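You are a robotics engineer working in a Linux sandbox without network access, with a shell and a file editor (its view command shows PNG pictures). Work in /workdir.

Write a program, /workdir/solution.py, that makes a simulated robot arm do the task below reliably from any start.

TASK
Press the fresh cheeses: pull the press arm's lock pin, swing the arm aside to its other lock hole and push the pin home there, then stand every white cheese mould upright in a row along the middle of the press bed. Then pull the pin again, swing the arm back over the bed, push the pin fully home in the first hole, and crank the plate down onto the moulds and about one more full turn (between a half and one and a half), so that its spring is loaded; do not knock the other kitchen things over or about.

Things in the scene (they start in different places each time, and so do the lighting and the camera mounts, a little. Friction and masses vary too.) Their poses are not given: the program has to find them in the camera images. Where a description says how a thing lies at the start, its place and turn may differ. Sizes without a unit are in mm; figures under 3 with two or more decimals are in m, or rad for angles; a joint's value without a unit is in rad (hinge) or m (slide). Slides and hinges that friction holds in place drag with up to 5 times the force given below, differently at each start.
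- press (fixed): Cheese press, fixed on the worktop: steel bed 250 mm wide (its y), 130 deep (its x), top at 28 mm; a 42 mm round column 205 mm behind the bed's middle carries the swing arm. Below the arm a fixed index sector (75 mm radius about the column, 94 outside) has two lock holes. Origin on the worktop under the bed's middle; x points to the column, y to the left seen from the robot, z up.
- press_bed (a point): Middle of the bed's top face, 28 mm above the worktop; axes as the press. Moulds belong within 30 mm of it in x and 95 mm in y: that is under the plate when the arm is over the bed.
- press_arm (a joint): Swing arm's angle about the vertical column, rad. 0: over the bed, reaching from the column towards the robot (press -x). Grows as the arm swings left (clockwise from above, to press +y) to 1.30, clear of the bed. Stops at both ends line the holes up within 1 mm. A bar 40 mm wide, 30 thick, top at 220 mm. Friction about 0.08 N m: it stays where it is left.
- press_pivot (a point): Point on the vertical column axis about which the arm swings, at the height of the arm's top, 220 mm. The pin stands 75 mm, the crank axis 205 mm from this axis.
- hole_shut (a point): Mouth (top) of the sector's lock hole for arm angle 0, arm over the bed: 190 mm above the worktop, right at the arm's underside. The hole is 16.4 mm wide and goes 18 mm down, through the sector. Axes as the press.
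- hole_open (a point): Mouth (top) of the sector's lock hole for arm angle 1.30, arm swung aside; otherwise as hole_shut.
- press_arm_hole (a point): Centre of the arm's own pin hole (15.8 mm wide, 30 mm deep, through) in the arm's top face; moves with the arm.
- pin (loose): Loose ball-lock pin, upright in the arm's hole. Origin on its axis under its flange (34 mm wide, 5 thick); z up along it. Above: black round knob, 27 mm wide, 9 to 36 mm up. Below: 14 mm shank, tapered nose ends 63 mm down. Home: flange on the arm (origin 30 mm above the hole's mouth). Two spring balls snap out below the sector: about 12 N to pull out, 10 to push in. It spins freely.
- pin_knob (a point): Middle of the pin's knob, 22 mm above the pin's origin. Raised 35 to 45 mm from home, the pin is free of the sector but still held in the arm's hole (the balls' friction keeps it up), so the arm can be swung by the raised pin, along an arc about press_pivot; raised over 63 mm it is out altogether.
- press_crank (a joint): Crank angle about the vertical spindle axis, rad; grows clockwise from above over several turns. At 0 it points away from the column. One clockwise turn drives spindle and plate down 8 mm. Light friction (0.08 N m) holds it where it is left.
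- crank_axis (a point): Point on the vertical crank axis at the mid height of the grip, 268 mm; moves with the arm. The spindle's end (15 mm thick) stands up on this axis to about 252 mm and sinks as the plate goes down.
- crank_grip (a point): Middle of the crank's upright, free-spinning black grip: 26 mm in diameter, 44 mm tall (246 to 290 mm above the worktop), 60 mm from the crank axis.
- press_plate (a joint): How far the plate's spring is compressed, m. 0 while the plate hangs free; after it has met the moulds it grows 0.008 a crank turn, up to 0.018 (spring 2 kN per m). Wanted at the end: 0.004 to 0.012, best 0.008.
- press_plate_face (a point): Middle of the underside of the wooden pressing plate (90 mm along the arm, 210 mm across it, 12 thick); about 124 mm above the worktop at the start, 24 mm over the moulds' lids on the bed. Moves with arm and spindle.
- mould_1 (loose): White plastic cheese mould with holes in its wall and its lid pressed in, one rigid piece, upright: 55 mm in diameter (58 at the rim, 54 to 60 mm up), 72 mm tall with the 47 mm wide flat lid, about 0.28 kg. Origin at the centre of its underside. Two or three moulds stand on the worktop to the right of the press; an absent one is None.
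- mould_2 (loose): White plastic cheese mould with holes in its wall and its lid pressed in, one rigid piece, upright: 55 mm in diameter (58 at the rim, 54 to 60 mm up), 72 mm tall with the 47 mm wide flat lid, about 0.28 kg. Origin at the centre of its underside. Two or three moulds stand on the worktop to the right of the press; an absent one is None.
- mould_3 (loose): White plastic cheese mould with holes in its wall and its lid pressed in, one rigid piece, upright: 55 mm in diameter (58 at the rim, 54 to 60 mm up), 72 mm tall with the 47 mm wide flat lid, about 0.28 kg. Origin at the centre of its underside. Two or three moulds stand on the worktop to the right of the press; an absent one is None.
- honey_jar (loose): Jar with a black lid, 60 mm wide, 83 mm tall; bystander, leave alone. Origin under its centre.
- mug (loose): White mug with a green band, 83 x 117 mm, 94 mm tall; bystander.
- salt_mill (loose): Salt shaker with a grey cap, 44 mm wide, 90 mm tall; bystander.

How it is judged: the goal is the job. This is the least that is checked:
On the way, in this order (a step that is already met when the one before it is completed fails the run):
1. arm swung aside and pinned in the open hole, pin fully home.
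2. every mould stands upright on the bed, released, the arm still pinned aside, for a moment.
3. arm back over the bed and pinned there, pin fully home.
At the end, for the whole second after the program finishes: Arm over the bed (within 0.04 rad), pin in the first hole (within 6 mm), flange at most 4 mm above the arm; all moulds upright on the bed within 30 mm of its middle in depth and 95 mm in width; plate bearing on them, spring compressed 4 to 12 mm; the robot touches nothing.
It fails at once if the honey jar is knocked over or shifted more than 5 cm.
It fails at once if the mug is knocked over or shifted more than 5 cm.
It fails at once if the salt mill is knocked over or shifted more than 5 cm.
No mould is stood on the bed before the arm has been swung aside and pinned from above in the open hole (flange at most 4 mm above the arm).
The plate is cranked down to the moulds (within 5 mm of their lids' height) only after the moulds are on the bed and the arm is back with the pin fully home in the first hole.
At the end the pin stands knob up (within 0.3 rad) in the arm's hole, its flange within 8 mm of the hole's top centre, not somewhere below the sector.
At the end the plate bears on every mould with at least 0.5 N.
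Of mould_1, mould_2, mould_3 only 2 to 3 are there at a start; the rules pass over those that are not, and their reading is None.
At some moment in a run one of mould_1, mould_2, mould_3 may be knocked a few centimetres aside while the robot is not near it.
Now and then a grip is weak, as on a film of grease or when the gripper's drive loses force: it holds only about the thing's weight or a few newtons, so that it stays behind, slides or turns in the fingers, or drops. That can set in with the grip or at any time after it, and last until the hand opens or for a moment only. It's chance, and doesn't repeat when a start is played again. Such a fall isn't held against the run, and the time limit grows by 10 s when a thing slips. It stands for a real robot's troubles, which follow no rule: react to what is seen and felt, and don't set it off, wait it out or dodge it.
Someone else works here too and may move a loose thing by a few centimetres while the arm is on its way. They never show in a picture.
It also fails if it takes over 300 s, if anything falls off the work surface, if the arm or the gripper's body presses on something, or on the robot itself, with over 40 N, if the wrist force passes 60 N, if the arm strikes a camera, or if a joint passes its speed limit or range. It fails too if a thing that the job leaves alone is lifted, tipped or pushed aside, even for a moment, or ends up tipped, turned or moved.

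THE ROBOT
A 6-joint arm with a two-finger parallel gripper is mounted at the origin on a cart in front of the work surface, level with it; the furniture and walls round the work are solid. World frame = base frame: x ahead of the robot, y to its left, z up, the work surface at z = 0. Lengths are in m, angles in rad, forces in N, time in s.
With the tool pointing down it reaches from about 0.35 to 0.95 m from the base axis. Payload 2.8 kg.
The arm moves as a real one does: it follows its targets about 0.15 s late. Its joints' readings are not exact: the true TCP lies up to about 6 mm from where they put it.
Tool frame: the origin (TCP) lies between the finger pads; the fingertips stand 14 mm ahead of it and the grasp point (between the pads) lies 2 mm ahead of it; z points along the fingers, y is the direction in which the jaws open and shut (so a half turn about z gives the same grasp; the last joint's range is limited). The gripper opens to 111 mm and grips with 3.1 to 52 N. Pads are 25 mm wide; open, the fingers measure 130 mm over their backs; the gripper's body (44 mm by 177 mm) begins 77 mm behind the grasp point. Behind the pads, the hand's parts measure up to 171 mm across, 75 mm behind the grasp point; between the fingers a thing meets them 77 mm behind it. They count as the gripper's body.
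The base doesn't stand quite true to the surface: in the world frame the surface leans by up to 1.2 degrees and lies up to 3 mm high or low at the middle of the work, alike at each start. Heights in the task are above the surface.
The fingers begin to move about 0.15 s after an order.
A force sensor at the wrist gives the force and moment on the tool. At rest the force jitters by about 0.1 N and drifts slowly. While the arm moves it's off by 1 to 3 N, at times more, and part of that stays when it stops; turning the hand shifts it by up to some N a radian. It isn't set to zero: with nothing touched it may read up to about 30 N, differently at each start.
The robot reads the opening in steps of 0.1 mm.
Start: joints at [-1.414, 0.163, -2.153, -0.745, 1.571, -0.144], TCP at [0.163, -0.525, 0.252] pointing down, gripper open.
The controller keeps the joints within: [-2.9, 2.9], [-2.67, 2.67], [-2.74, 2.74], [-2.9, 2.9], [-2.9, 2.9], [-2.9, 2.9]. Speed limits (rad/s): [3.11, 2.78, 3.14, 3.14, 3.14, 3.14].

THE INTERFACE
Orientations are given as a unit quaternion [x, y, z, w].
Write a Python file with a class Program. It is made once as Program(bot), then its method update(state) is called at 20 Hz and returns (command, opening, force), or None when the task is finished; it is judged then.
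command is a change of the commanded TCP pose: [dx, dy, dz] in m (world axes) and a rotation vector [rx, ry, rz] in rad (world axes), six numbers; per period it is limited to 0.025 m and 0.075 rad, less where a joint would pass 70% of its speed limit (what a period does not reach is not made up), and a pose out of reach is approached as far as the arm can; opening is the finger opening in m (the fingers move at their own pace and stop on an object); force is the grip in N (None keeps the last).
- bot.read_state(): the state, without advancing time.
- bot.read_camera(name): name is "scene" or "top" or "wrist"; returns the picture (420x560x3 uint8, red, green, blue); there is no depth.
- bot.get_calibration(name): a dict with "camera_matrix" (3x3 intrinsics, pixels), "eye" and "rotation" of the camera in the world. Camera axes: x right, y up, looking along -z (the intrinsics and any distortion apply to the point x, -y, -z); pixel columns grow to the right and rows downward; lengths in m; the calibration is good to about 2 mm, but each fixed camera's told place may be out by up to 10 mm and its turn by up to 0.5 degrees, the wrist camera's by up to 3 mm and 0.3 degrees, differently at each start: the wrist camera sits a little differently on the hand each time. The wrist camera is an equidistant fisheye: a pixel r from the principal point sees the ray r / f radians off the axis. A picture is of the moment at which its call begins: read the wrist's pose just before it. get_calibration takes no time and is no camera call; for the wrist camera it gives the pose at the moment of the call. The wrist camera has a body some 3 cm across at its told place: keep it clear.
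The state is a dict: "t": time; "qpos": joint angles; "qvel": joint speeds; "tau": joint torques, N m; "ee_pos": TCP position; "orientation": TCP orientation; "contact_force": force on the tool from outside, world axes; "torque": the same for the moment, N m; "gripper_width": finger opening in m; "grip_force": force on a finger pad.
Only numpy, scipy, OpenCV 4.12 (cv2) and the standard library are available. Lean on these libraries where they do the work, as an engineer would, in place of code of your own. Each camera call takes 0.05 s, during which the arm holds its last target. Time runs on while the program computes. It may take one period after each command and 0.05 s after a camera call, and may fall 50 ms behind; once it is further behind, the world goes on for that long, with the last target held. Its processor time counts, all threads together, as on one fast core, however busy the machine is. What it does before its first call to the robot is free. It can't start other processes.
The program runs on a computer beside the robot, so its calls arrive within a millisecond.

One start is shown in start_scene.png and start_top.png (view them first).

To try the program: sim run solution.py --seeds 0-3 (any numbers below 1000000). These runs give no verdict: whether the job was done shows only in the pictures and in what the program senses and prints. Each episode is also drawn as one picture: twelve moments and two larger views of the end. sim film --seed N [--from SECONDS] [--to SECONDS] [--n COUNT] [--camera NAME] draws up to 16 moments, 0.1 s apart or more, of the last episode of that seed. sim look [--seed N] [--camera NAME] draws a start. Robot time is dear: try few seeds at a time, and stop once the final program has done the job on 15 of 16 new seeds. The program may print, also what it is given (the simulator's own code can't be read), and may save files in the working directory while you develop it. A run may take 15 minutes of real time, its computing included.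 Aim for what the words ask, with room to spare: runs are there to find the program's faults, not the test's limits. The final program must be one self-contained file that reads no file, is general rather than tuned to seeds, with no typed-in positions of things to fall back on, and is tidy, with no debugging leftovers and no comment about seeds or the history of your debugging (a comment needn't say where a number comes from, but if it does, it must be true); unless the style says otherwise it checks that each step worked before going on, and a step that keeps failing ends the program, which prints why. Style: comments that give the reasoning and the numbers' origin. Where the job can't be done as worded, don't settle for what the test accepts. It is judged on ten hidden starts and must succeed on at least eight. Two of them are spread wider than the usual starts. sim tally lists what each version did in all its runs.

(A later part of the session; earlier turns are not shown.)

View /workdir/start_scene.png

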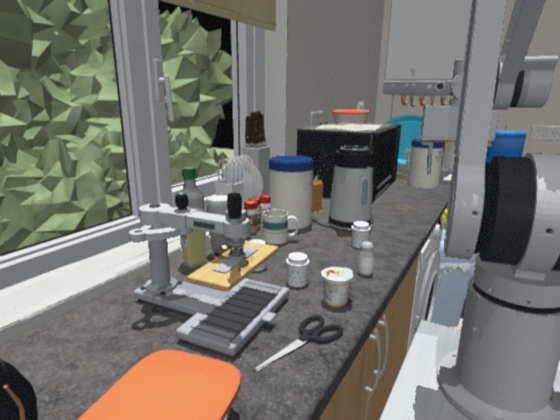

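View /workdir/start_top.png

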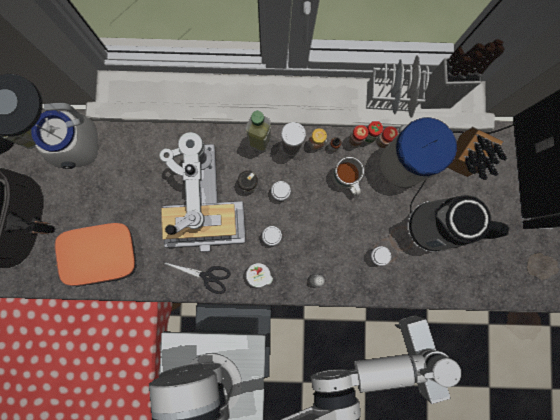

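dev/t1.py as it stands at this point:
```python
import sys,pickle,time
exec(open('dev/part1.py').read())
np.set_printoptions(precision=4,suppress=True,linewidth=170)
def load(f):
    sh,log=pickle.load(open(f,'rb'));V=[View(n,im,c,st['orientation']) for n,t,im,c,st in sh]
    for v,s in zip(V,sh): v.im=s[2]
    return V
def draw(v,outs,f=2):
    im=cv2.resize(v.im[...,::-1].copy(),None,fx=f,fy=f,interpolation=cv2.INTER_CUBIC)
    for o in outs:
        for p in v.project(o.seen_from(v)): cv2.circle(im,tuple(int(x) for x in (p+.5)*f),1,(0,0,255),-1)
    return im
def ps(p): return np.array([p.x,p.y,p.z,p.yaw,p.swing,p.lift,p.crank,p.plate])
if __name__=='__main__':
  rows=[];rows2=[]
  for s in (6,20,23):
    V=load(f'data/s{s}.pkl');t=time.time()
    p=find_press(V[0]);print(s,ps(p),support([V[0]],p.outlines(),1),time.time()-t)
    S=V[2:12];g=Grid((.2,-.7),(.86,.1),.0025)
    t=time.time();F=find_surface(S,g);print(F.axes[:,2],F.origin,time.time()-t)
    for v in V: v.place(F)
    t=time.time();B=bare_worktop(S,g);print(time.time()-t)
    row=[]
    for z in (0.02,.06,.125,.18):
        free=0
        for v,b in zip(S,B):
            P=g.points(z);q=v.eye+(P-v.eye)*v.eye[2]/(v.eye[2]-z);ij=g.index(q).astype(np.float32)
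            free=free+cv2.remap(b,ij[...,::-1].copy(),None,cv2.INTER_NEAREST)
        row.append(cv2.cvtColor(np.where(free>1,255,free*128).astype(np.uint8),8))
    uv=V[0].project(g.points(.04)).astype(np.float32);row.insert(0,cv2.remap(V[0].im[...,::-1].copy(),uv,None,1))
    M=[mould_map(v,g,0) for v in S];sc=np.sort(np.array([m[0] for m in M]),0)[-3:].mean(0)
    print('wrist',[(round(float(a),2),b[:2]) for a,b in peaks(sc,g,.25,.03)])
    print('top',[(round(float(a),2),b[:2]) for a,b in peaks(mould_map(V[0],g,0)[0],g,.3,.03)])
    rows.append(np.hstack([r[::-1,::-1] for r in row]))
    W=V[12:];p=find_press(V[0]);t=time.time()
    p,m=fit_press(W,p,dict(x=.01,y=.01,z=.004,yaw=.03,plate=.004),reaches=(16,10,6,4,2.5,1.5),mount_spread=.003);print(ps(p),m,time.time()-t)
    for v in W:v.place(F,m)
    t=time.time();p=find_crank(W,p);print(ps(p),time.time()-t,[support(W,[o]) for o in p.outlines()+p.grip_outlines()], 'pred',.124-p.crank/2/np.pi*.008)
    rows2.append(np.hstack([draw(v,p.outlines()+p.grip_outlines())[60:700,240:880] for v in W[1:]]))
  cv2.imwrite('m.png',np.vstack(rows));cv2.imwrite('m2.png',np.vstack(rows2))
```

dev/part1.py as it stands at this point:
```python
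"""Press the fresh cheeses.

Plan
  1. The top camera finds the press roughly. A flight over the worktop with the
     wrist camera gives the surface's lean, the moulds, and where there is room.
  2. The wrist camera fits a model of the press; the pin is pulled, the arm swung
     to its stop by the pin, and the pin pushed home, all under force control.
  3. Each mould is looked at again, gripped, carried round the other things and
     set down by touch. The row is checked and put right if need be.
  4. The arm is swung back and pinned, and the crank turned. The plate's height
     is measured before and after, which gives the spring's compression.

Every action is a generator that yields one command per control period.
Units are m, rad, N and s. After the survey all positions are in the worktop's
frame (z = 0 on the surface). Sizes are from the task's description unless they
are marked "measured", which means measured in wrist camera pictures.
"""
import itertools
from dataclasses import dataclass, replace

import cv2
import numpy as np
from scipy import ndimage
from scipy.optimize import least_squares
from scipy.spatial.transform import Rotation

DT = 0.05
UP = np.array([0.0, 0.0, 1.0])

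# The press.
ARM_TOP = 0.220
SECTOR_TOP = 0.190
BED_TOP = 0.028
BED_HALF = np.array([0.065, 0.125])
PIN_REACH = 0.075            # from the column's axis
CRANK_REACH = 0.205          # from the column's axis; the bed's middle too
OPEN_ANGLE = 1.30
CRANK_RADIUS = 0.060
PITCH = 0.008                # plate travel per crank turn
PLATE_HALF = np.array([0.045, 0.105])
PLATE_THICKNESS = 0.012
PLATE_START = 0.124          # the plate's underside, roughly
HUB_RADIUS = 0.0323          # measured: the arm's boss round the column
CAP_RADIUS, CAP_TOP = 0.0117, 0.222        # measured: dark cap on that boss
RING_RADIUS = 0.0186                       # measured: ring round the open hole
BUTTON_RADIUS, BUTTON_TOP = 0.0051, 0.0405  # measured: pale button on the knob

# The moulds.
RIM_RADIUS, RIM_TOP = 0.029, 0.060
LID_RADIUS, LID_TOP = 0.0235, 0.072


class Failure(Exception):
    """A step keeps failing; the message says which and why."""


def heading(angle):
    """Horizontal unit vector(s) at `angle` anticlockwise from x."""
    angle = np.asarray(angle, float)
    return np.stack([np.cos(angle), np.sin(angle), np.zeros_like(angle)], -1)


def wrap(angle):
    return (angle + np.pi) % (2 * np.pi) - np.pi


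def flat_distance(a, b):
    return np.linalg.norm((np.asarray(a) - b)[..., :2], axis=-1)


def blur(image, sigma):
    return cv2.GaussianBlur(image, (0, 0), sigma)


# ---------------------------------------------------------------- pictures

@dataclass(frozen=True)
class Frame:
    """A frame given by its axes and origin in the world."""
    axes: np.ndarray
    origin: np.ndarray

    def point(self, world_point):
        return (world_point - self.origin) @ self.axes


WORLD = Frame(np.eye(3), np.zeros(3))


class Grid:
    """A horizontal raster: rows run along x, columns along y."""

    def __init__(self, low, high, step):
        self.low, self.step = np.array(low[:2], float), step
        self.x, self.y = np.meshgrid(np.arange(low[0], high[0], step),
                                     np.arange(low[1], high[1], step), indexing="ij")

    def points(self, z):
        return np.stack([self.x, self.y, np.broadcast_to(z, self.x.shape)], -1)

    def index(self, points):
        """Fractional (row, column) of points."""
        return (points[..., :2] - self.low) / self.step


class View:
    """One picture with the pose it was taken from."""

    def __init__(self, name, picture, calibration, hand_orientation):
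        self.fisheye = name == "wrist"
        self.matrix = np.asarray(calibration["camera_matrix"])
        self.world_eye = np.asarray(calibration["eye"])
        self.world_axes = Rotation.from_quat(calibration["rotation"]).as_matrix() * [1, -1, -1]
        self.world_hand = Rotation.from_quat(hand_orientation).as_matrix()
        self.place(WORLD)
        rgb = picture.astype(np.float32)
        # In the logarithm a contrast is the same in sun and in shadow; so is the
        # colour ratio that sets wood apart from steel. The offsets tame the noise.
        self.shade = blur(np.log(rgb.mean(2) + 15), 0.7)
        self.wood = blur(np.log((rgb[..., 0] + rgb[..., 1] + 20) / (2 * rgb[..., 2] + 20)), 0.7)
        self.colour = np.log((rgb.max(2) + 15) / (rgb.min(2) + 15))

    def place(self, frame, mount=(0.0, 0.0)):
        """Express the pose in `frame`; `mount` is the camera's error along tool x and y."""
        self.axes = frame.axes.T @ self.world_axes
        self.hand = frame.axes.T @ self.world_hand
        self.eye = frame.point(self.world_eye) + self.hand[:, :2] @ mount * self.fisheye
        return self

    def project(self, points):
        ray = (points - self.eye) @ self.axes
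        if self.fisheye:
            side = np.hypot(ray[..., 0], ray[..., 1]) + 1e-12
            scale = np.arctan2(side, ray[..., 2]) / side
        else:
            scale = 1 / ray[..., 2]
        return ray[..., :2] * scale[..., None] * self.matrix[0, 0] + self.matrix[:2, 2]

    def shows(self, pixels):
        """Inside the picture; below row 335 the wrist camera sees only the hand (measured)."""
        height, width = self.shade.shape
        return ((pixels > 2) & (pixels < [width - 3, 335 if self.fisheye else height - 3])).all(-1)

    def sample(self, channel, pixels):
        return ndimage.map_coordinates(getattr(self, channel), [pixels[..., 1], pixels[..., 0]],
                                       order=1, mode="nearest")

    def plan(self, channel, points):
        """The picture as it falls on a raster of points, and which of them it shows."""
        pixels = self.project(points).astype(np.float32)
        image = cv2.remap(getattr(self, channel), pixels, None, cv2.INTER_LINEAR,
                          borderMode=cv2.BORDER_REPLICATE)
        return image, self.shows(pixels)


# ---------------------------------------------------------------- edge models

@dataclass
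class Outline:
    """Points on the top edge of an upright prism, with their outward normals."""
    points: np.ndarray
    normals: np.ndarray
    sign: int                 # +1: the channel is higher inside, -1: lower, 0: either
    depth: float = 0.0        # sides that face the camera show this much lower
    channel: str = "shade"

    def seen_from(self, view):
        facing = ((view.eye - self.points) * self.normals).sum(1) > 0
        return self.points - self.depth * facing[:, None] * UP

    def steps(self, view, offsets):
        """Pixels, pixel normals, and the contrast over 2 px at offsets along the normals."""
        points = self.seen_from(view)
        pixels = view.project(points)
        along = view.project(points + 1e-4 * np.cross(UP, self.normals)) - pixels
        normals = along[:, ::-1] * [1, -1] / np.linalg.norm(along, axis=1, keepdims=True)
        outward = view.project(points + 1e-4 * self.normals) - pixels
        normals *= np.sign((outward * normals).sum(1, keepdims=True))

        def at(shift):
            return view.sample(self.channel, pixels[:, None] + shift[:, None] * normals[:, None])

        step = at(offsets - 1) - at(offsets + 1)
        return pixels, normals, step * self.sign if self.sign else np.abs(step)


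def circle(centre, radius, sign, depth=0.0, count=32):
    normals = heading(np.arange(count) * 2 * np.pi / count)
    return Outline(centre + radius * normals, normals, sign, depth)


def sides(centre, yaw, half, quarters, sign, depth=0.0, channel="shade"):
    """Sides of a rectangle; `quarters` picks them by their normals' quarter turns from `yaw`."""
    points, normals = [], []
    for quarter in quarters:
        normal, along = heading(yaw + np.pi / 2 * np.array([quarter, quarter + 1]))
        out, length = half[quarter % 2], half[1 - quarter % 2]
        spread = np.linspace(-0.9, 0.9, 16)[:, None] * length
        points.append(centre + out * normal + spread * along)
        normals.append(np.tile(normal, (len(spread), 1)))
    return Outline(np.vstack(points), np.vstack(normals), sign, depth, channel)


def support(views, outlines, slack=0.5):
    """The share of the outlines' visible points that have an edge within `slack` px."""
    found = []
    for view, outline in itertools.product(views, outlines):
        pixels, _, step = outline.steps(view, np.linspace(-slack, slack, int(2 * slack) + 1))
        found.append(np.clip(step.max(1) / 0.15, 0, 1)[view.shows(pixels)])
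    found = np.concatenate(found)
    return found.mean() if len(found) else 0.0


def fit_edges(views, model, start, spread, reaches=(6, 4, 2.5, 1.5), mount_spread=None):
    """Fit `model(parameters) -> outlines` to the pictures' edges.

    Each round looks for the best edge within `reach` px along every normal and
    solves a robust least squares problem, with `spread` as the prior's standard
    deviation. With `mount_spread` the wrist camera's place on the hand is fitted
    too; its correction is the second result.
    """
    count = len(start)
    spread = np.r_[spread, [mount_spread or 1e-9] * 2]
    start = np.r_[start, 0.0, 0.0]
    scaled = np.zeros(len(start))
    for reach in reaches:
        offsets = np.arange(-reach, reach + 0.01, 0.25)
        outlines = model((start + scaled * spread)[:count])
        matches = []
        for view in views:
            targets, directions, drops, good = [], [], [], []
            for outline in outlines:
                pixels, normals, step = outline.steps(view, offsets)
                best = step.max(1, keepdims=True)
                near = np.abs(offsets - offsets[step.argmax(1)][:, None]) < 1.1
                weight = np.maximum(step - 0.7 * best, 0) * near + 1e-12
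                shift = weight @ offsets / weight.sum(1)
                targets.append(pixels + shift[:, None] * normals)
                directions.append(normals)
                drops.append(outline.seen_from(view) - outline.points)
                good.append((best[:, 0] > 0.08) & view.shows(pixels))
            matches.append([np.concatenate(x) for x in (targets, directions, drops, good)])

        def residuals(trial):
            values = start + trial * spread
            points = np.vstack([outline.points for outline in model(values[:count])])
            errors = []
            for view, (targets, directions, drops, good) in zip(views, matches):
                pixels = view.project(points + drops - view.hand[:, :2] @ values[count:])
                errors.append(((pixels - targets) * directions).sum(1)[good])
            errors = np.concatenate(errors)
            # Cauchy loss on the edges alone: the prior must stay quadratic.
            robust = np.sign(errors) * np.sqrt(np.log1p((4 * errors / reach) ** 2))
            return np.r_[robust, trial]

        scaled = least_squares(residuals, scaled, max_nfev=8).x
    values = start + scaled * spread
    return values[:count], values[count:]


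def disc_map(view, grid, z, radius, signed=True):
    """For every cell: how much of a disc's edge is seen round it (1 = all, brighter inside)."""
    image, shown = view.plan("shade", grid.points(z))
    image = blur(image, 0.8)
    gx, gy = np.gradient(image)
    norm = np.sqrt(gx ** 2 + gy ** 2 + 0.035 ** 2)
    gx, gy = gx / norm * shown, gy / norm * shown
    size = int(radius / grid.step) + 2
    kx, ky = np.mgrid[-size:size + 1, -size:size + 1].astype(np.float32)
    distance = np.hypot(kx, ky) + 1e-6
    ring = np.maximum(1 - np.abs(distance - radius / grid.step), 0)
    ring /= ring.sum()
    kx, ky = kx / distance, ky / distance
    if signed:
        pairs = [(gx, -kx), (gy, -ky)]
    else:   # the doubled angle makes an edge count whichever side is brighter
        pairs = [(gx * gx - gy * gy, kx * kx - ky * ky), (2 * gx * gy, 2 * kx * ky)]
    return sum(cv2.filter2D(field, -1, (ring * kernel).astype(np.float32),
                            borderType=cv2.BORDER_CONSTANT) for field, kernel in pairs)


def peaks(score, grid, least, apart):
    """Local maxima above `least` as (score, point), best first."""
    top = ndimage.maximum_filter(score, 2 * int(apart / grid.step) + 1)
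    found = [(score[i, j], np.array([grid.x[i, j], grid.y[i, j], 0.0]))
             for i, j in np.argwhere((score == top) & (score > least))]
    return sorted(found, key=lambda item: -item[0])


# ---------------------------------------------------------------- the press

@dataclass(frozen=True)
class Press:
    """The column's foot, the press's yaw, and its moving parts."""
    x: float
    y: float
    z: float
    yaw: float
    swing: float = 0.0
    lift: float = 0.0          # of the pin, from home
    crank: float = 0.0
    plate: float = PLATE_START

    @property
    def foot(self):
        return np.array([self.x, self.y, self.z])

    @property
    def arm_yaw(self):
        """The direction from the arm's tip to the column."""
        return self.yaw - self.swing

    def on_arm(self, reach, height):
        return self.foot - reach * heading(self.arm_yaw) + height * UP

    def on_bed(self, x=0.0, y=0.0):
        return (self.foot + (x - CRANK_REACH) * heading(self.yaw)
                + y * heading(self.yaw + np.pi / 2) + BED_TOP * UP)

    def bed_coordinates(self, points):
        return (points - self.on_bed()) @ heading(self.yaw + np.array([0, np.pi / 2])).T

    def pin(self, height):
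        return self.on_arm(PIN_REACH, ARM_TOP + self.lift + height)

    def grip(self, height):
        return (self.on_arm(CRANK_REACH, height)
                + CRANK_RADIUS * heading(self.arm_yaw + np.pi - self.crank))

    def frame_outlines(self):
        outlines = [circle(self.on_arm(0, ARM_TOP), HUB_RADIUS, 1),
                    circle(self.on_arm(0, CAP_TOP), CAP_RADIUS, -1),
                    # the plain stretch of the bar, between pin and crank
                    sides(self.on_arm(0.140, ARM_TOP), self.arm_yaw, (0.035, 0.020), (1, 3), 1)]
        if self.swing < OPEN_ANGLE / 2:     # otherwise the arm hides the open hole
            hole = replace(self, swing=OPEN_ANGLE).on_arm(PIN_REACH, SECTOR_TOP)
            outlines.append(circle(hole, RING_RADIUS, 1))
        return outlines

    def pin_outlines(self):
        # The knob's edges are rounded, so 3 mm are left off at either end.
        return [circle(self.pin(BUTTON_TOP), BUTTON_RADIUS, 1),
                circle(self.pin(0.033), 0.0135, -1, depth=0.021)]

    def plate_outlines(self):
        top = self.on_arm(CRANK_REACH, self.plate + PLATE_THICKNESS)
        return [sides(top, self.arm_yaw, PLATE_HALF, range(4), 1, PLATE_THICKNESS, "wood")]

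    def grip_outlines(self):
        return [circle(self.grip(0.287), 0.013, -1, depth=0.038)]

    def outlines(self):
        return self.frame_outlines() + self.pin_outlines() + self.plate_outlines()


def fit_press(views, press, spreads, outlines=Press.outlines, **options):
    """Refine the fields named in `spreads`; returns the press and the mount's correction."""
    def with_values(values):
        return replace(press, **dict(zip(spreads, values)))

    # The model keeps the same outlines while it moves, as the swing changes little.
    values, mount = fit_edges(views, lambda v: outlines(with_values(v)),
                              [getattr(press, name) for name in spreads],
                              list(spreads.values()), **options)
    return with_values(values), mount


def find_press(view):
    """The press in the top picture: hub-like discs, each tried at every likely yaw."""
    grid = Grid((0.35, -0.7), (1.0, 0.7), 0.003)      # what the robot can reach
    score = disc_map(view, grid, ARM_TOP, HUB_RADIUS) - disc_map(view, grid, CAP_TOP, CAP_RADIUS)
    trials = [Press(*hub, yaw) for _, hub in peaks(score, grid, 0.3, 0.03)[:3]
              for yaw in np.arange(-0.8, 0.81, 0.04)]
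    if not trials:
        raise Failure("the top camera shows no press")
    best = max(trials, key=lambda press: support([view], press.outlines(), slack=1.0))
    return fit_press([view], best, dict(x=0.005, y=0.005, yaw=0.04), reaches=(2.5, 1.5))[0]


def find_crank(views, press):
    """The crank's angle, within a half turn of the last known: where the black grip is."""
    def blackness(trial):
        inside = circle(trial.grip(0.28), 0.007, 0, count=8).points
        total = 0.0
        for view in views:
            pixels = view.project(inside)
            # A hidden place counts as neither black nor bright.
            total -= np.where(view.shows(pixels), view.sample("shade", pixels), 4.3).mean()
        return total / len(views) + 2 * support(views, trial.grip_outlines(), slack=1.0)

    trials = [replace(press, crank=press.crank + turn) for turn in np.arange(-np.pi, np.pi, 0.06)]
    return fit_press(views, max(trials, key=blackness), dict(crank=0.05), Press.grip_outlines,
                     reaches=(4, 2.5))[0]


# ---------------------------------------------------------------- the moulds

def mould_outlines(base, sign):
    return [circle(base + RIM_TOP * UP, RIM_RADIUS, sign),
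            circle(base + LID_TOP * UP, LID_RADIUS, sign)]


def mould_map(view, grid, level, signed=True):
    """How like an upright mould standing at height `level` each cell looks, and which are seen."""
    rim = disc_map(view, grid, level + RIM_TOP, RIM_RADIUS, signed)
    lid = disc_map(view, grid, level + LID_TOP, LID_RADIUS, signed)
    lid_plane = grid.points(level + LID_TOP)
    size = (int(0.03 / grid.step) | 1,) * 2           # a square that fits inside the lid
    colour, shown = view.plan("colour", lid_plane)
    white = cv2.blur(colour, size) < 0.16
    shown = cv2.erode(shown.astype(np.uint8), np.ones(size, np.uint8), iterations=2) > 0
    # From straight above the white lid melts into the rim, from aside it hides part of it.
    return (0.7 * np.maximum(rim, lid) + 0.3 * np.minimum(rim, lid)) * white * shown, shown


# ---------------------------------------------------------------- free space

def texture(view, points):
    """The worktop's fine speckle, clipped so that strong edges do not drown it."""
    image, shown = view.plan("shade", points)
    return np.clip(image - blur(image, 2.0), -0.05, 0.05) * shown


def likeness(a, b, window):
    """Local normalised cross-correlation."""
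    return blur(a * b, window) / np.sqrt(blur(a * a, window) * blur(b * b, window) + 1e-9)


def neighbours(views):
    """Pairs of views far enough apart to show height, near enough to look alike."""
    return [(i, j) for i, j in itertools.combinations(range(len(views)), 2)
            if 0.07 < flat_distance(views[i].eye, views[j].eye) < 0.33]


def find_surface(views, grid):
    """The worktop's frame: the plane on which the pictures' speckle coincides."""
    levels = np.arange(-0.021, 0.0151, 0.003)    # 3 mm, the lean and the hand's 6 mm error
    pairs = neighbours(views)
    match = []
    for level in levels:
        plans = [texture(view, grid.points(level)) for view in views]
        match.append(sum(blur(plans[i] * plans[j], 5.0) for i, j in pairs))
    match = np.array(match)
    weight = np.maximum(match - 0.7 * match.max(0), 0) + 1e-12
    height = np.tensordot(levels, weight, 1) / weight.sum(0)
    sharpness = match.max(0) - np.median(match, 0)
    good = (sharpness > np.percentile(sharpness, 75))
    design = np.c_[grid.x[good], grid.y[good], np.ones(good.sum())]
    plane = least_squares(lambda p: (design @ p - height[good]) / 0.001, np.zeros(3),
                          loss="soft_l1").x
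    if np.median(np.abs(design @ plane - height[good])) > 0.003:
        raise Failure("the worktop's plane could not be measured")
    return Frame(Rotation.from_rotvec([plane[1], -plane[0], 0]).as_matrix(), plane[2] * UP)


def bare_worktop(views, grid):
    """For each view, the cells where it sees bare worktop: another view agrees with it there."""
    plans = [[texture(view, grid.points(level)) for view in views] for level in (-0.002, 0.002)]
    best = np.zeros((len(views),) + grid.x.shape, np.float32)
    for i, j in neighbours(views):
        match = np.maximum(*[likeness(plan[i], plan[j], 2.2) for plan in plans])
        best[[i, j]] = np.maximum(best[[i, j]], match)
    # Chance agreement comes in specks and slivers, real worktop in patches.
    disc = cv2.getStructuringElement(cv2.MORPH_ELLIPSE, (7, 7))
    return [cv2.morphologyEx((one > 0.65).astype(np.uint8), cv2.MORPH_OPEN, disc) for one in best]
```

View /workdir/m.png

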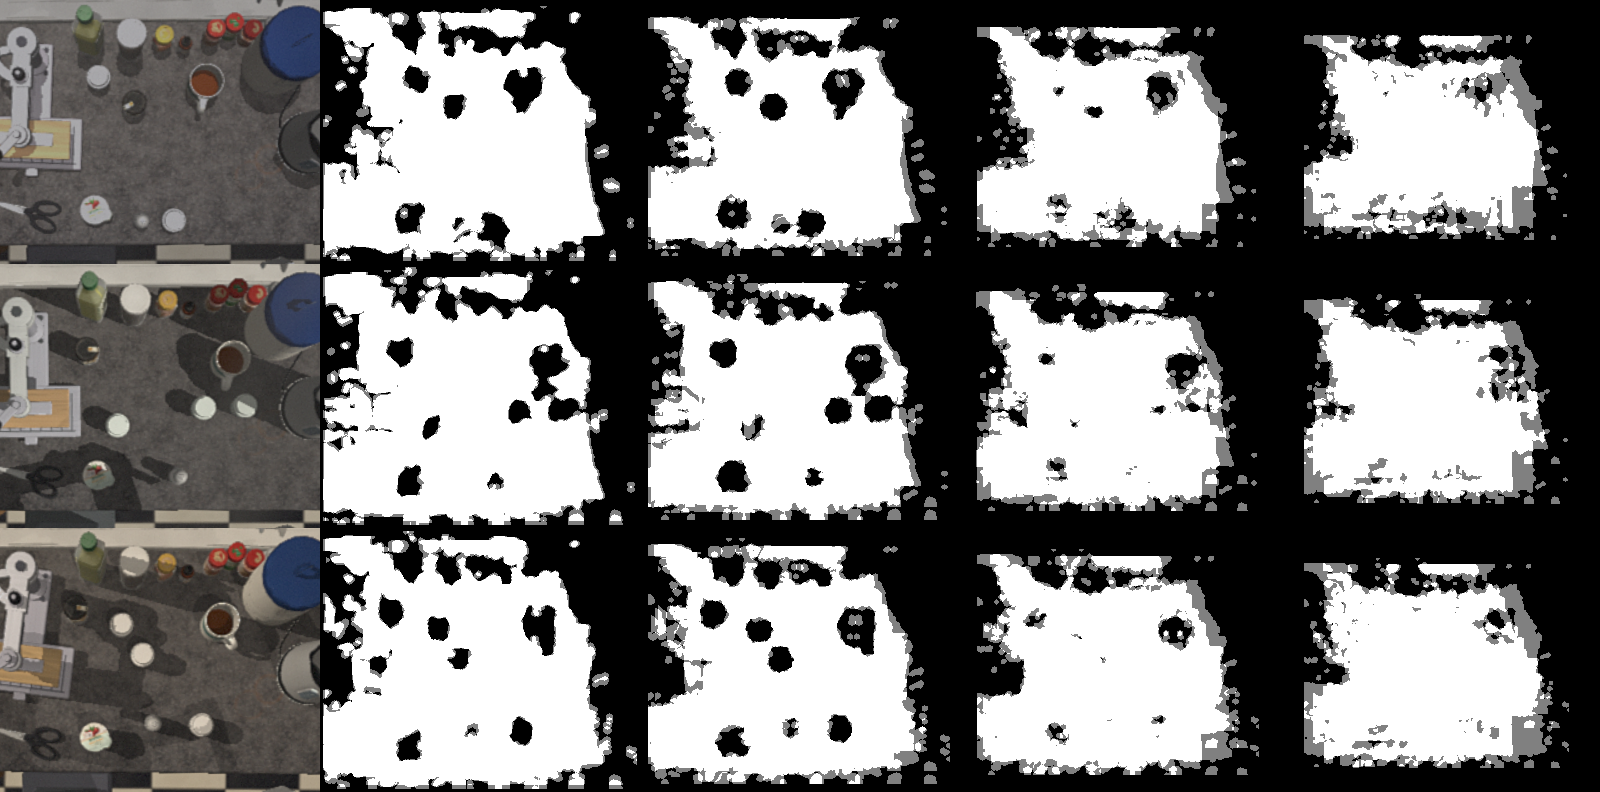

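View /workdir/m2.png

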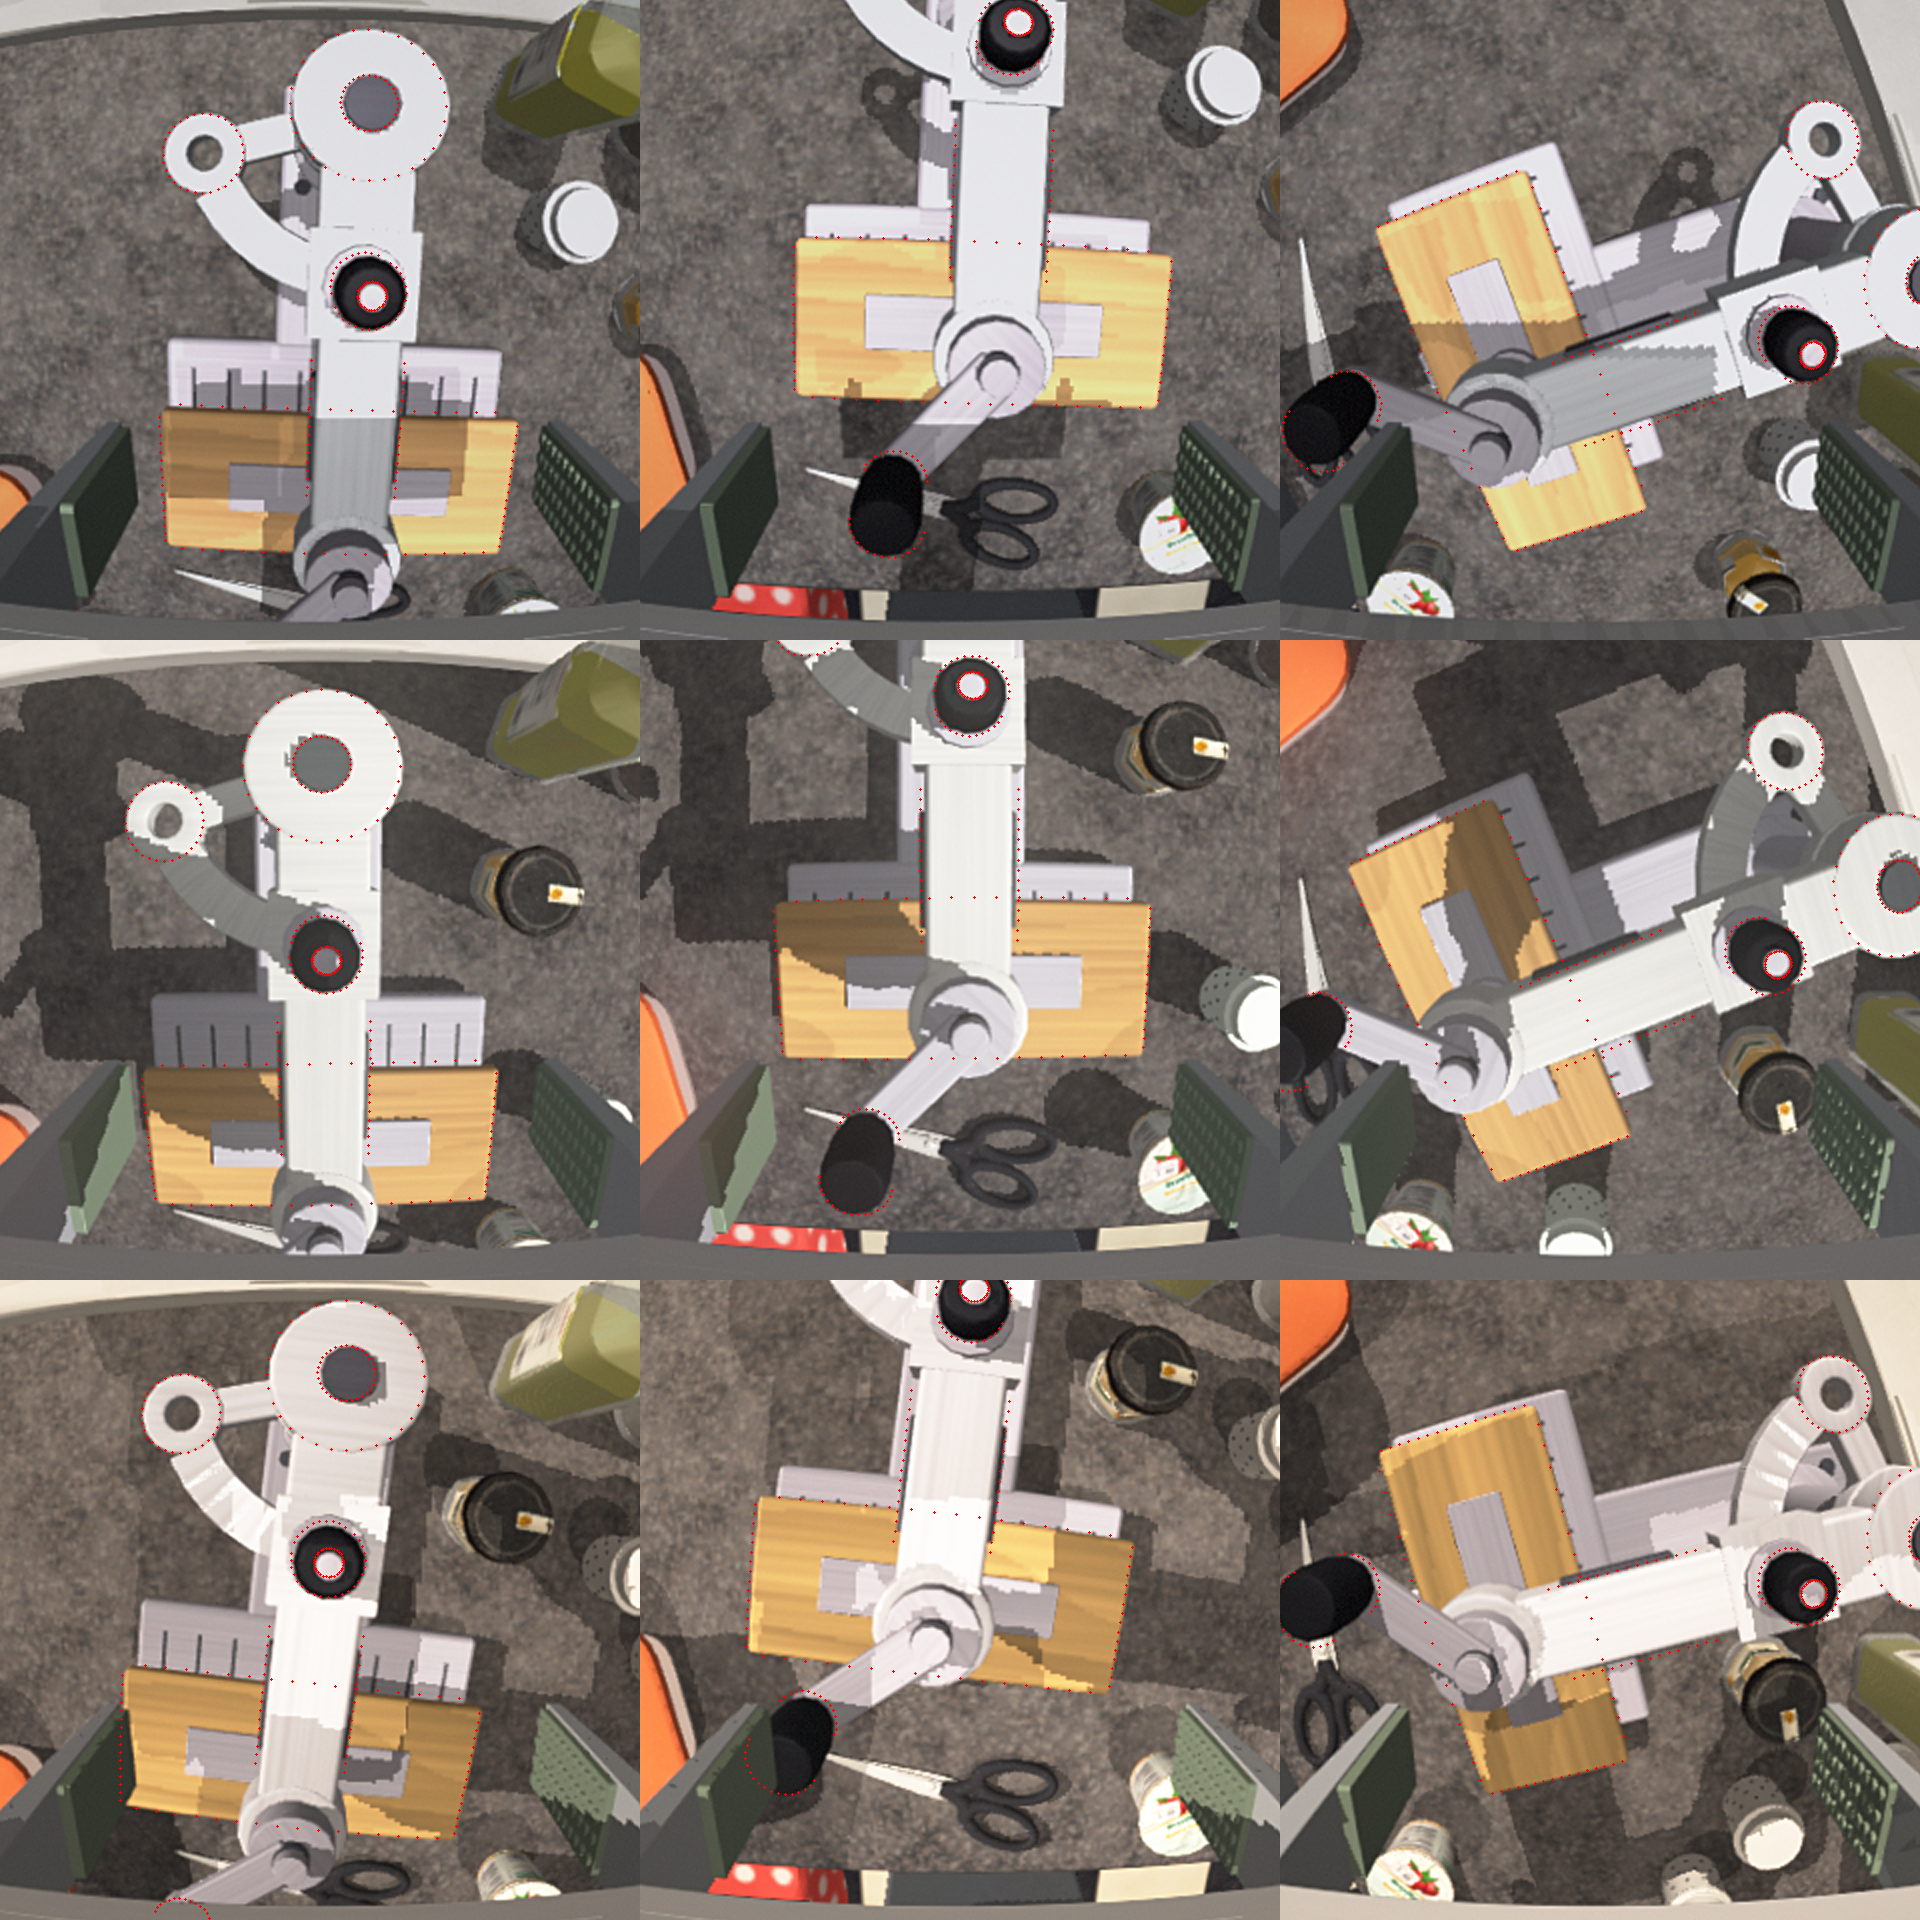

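```bash
cd /workdir; python3 - <<'E'
s=open('dev/part1.py').read()
a=s.index('def bare_worktop')
s=s[:a]+'''def bare_worktop(views, grid):
    """For each view, the cells where it sees bare worktop: two other views agree with it there."""
    plans = [[texture(view, grid.points(level)) for view in views] for level in (-0.002, 0.002)]
    votes = np.zeros((len(views),) + grid.x.shape, np.uint8)
    for i, j in neighbours(views):
        votes[[i, j]] += np.maximum(*[likeness(plan[i], plan[j], 2.2) for plan in plans]) > 0.7
    # Chance agreement comes in specks and slivers, real worktop in patches.
    disc = cv2.getStructuringElement(cv2.MORPH_ELLIPSE, (7, 7))
    return [cv2.morphologyEx((one >= 2).astype(np.uint8), cv2.MORPH_OPEN, disc) for one in votes]
'''
s=s.replace("(0.035, 0.020), (1, 3), 1)]","(0.035, 0.018), (1, 3), 1)]").replace("# the plain stretch of the bar, between pin and crank","# the bar between pin and crank; its flat top is 36 mm wide (measured)")
open('dev/part1.py','w').write(s)
s=open('dev/t1.py').read()
s=s.replace("peaks(sc,g,.25","peaks(sc,g,.6").replace(",g,.3,.03",",g,.7,.03")
s=s.replace("    rows2.append","""    def mod(v):
        q=replace(p,x=v[0],y=v[1],z=v[2],yaw=v[3],plate=v[4]);Rm=Rotation.from_rotvec([-v[6],v[5],0]).as_matrix();c=q.pin(0)
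        return [replace(o,points=(o.points-c)@Rm.T+c) for o in q.outlines()+q.grip_outlines()]
    r=fit_edges(W,mod,[p.x,p.y,p.z,p.yaw,p.plate,0,0],[.005,.005,.005,.02,.005,.03,.03],mount_spread=.002);print('tilt',r[0][5:]+F.axes[:2,2],r)
    rows2.append""")
s=s.replace("    rows.append(np","    row+=[cv2.cvtColor(B[3]*255,8)]\n    rows.append(np")
open('dev/t1.py','w').write(s)
E
python3 dev/t1.py
```

View /workdir/m.png

```text
6 [ 0.7104  0.0119  0.     -0.038   0.      0.      0.      0.124 ] 0.9323573 0.438157320022583
[ 0.0274 -0.0138  0.9995] [0.     0.     0.0153] 1.8668394088745117
0.2559692859649658
wrist [(0.96, array([ 0.6525, -0.145 ])), (0.94, array([ 0.3   , -0.3275])), (0.62, array([ 0.3075, -0.255 ]))]
top [(0.95, array([ 0.3075, -0.335 ])), (0.94, array([ 0.6625, -0.1475])), (0.75, array([0.2275, 0.05  ]))]
[ 0.7044  0.0152 -0.0072 -0.036   0.      0.      0.      0.1264] [ 0.0004 -0.0013] 0.463167667388916
[ 0.7044  0.0152 -0.0072 -0.036   0.      0.      0.7097  0.1264] 0.18540382385253906 [np.float32(0.6932388), np.float32(0.94964474), np.float32(0.8803189), np.float32(0.7887379), np.float32(1.0), np.float32(0.9947207), np.float32(0.84844315), np.float32(0.7019106)] pred 0.12309632756029693
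tilt [ 0.0239 -0.0059] (array([ 0.7039,  0.0151, -0.0062, -0.0386,  0.1246, -0.0035,  0.0079]), array([-0.0001, -0.0009]))
20 [0.6999 0.0251 0.     0.0051 0.     0.     0.     0.124 ] 0.9512998 0.45215392112731934
[ 0.0286 -0.0143  0.9995] [0.     0.     0.0148] 1.5040786266326904
0.2574582099914551
wrist [(0.95, array([ 0.45 , -0.185])), (0.94, array([ 0.4925, -0.395 ])), (0.92, array([ 0.4975, -0.4975]))]
top [(0.97, array([ 0.4525, -0.1975])), (0.96, array([ 0.4975, -0.41  ])), (0.93, array([ 0.5025, -0.51  ]))]
[ 0.695   0.0343 -0.0061  0.0105  0.      0.      0.      0.1239] [ 0.0003 -0.0011] 0.42013096809387207
[ 0.695   0.0343 -0.0061  0.0105  0.      0.      0.7915  0.1239] 0.16615843772888184 [np.float32(0.70911086), np.float32(0.9977624), np.float32(0.9206643), np.float32(0.7198787), np.float32(1.0), np.float32(0.9819027), np.float32(0.82953566), np.float32(0.643779)] pred 0.12299224503446116
tilt [ 0.0244 -0.0054] (array([ 0.6946,  0.0342, -0.0059,  0.006 ,  0.1246, -0.0042,  0.0089]), array([-0.0003, -0.0003]))
23 [ 0.7177  0.0158  0.     -0.1323  0.      0.      0.      0.124 ] 0.9378495 0.4788999557495117
[ 0.0348 -0.0132  0.9993] [0.     0.     0.0189] 1.6080060005187988
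0.28516268730163574
wrist [(0.98, array([ 0.605, -0.2  ])), (0.97, array([ 0.53, -0.25])), (0.95, array([ 0.36  , -0.3975]))]
top [(0.98, array([ 0.6125, -0.205 ])), (0.97, array([ 0.5375, -0.255 ])), (0.96, array([ 0.3675, -0.4   ]))]
[ 0.7071  0.0244 -0.0058 -0.1149  0.      0.      0.      0.1242] [ 0.0006 -0.0012] 0.4273509979248047
[ 0.7071  0.0244 -0.0058 -0.1149  0.      0.      0.8792  0.1242] 0.1624603271484375 [np.float32(0.55615586), np.float32(0.8746522), np.float32(0.9827163), np.float32(0.75755686), np.float32(1.0), np.float32(0.97010267), np.float32(0.78325224), np.float32(0.72299725)] pred 0.12288055996158415
tilt [ 0.0237 -0.0026] (array([ 0.7064,  0.0241, -0.0043, -0.121 ,  0.1242, -0.0111,  0.0105]), array([ 0.0001, -0.0009]))
```

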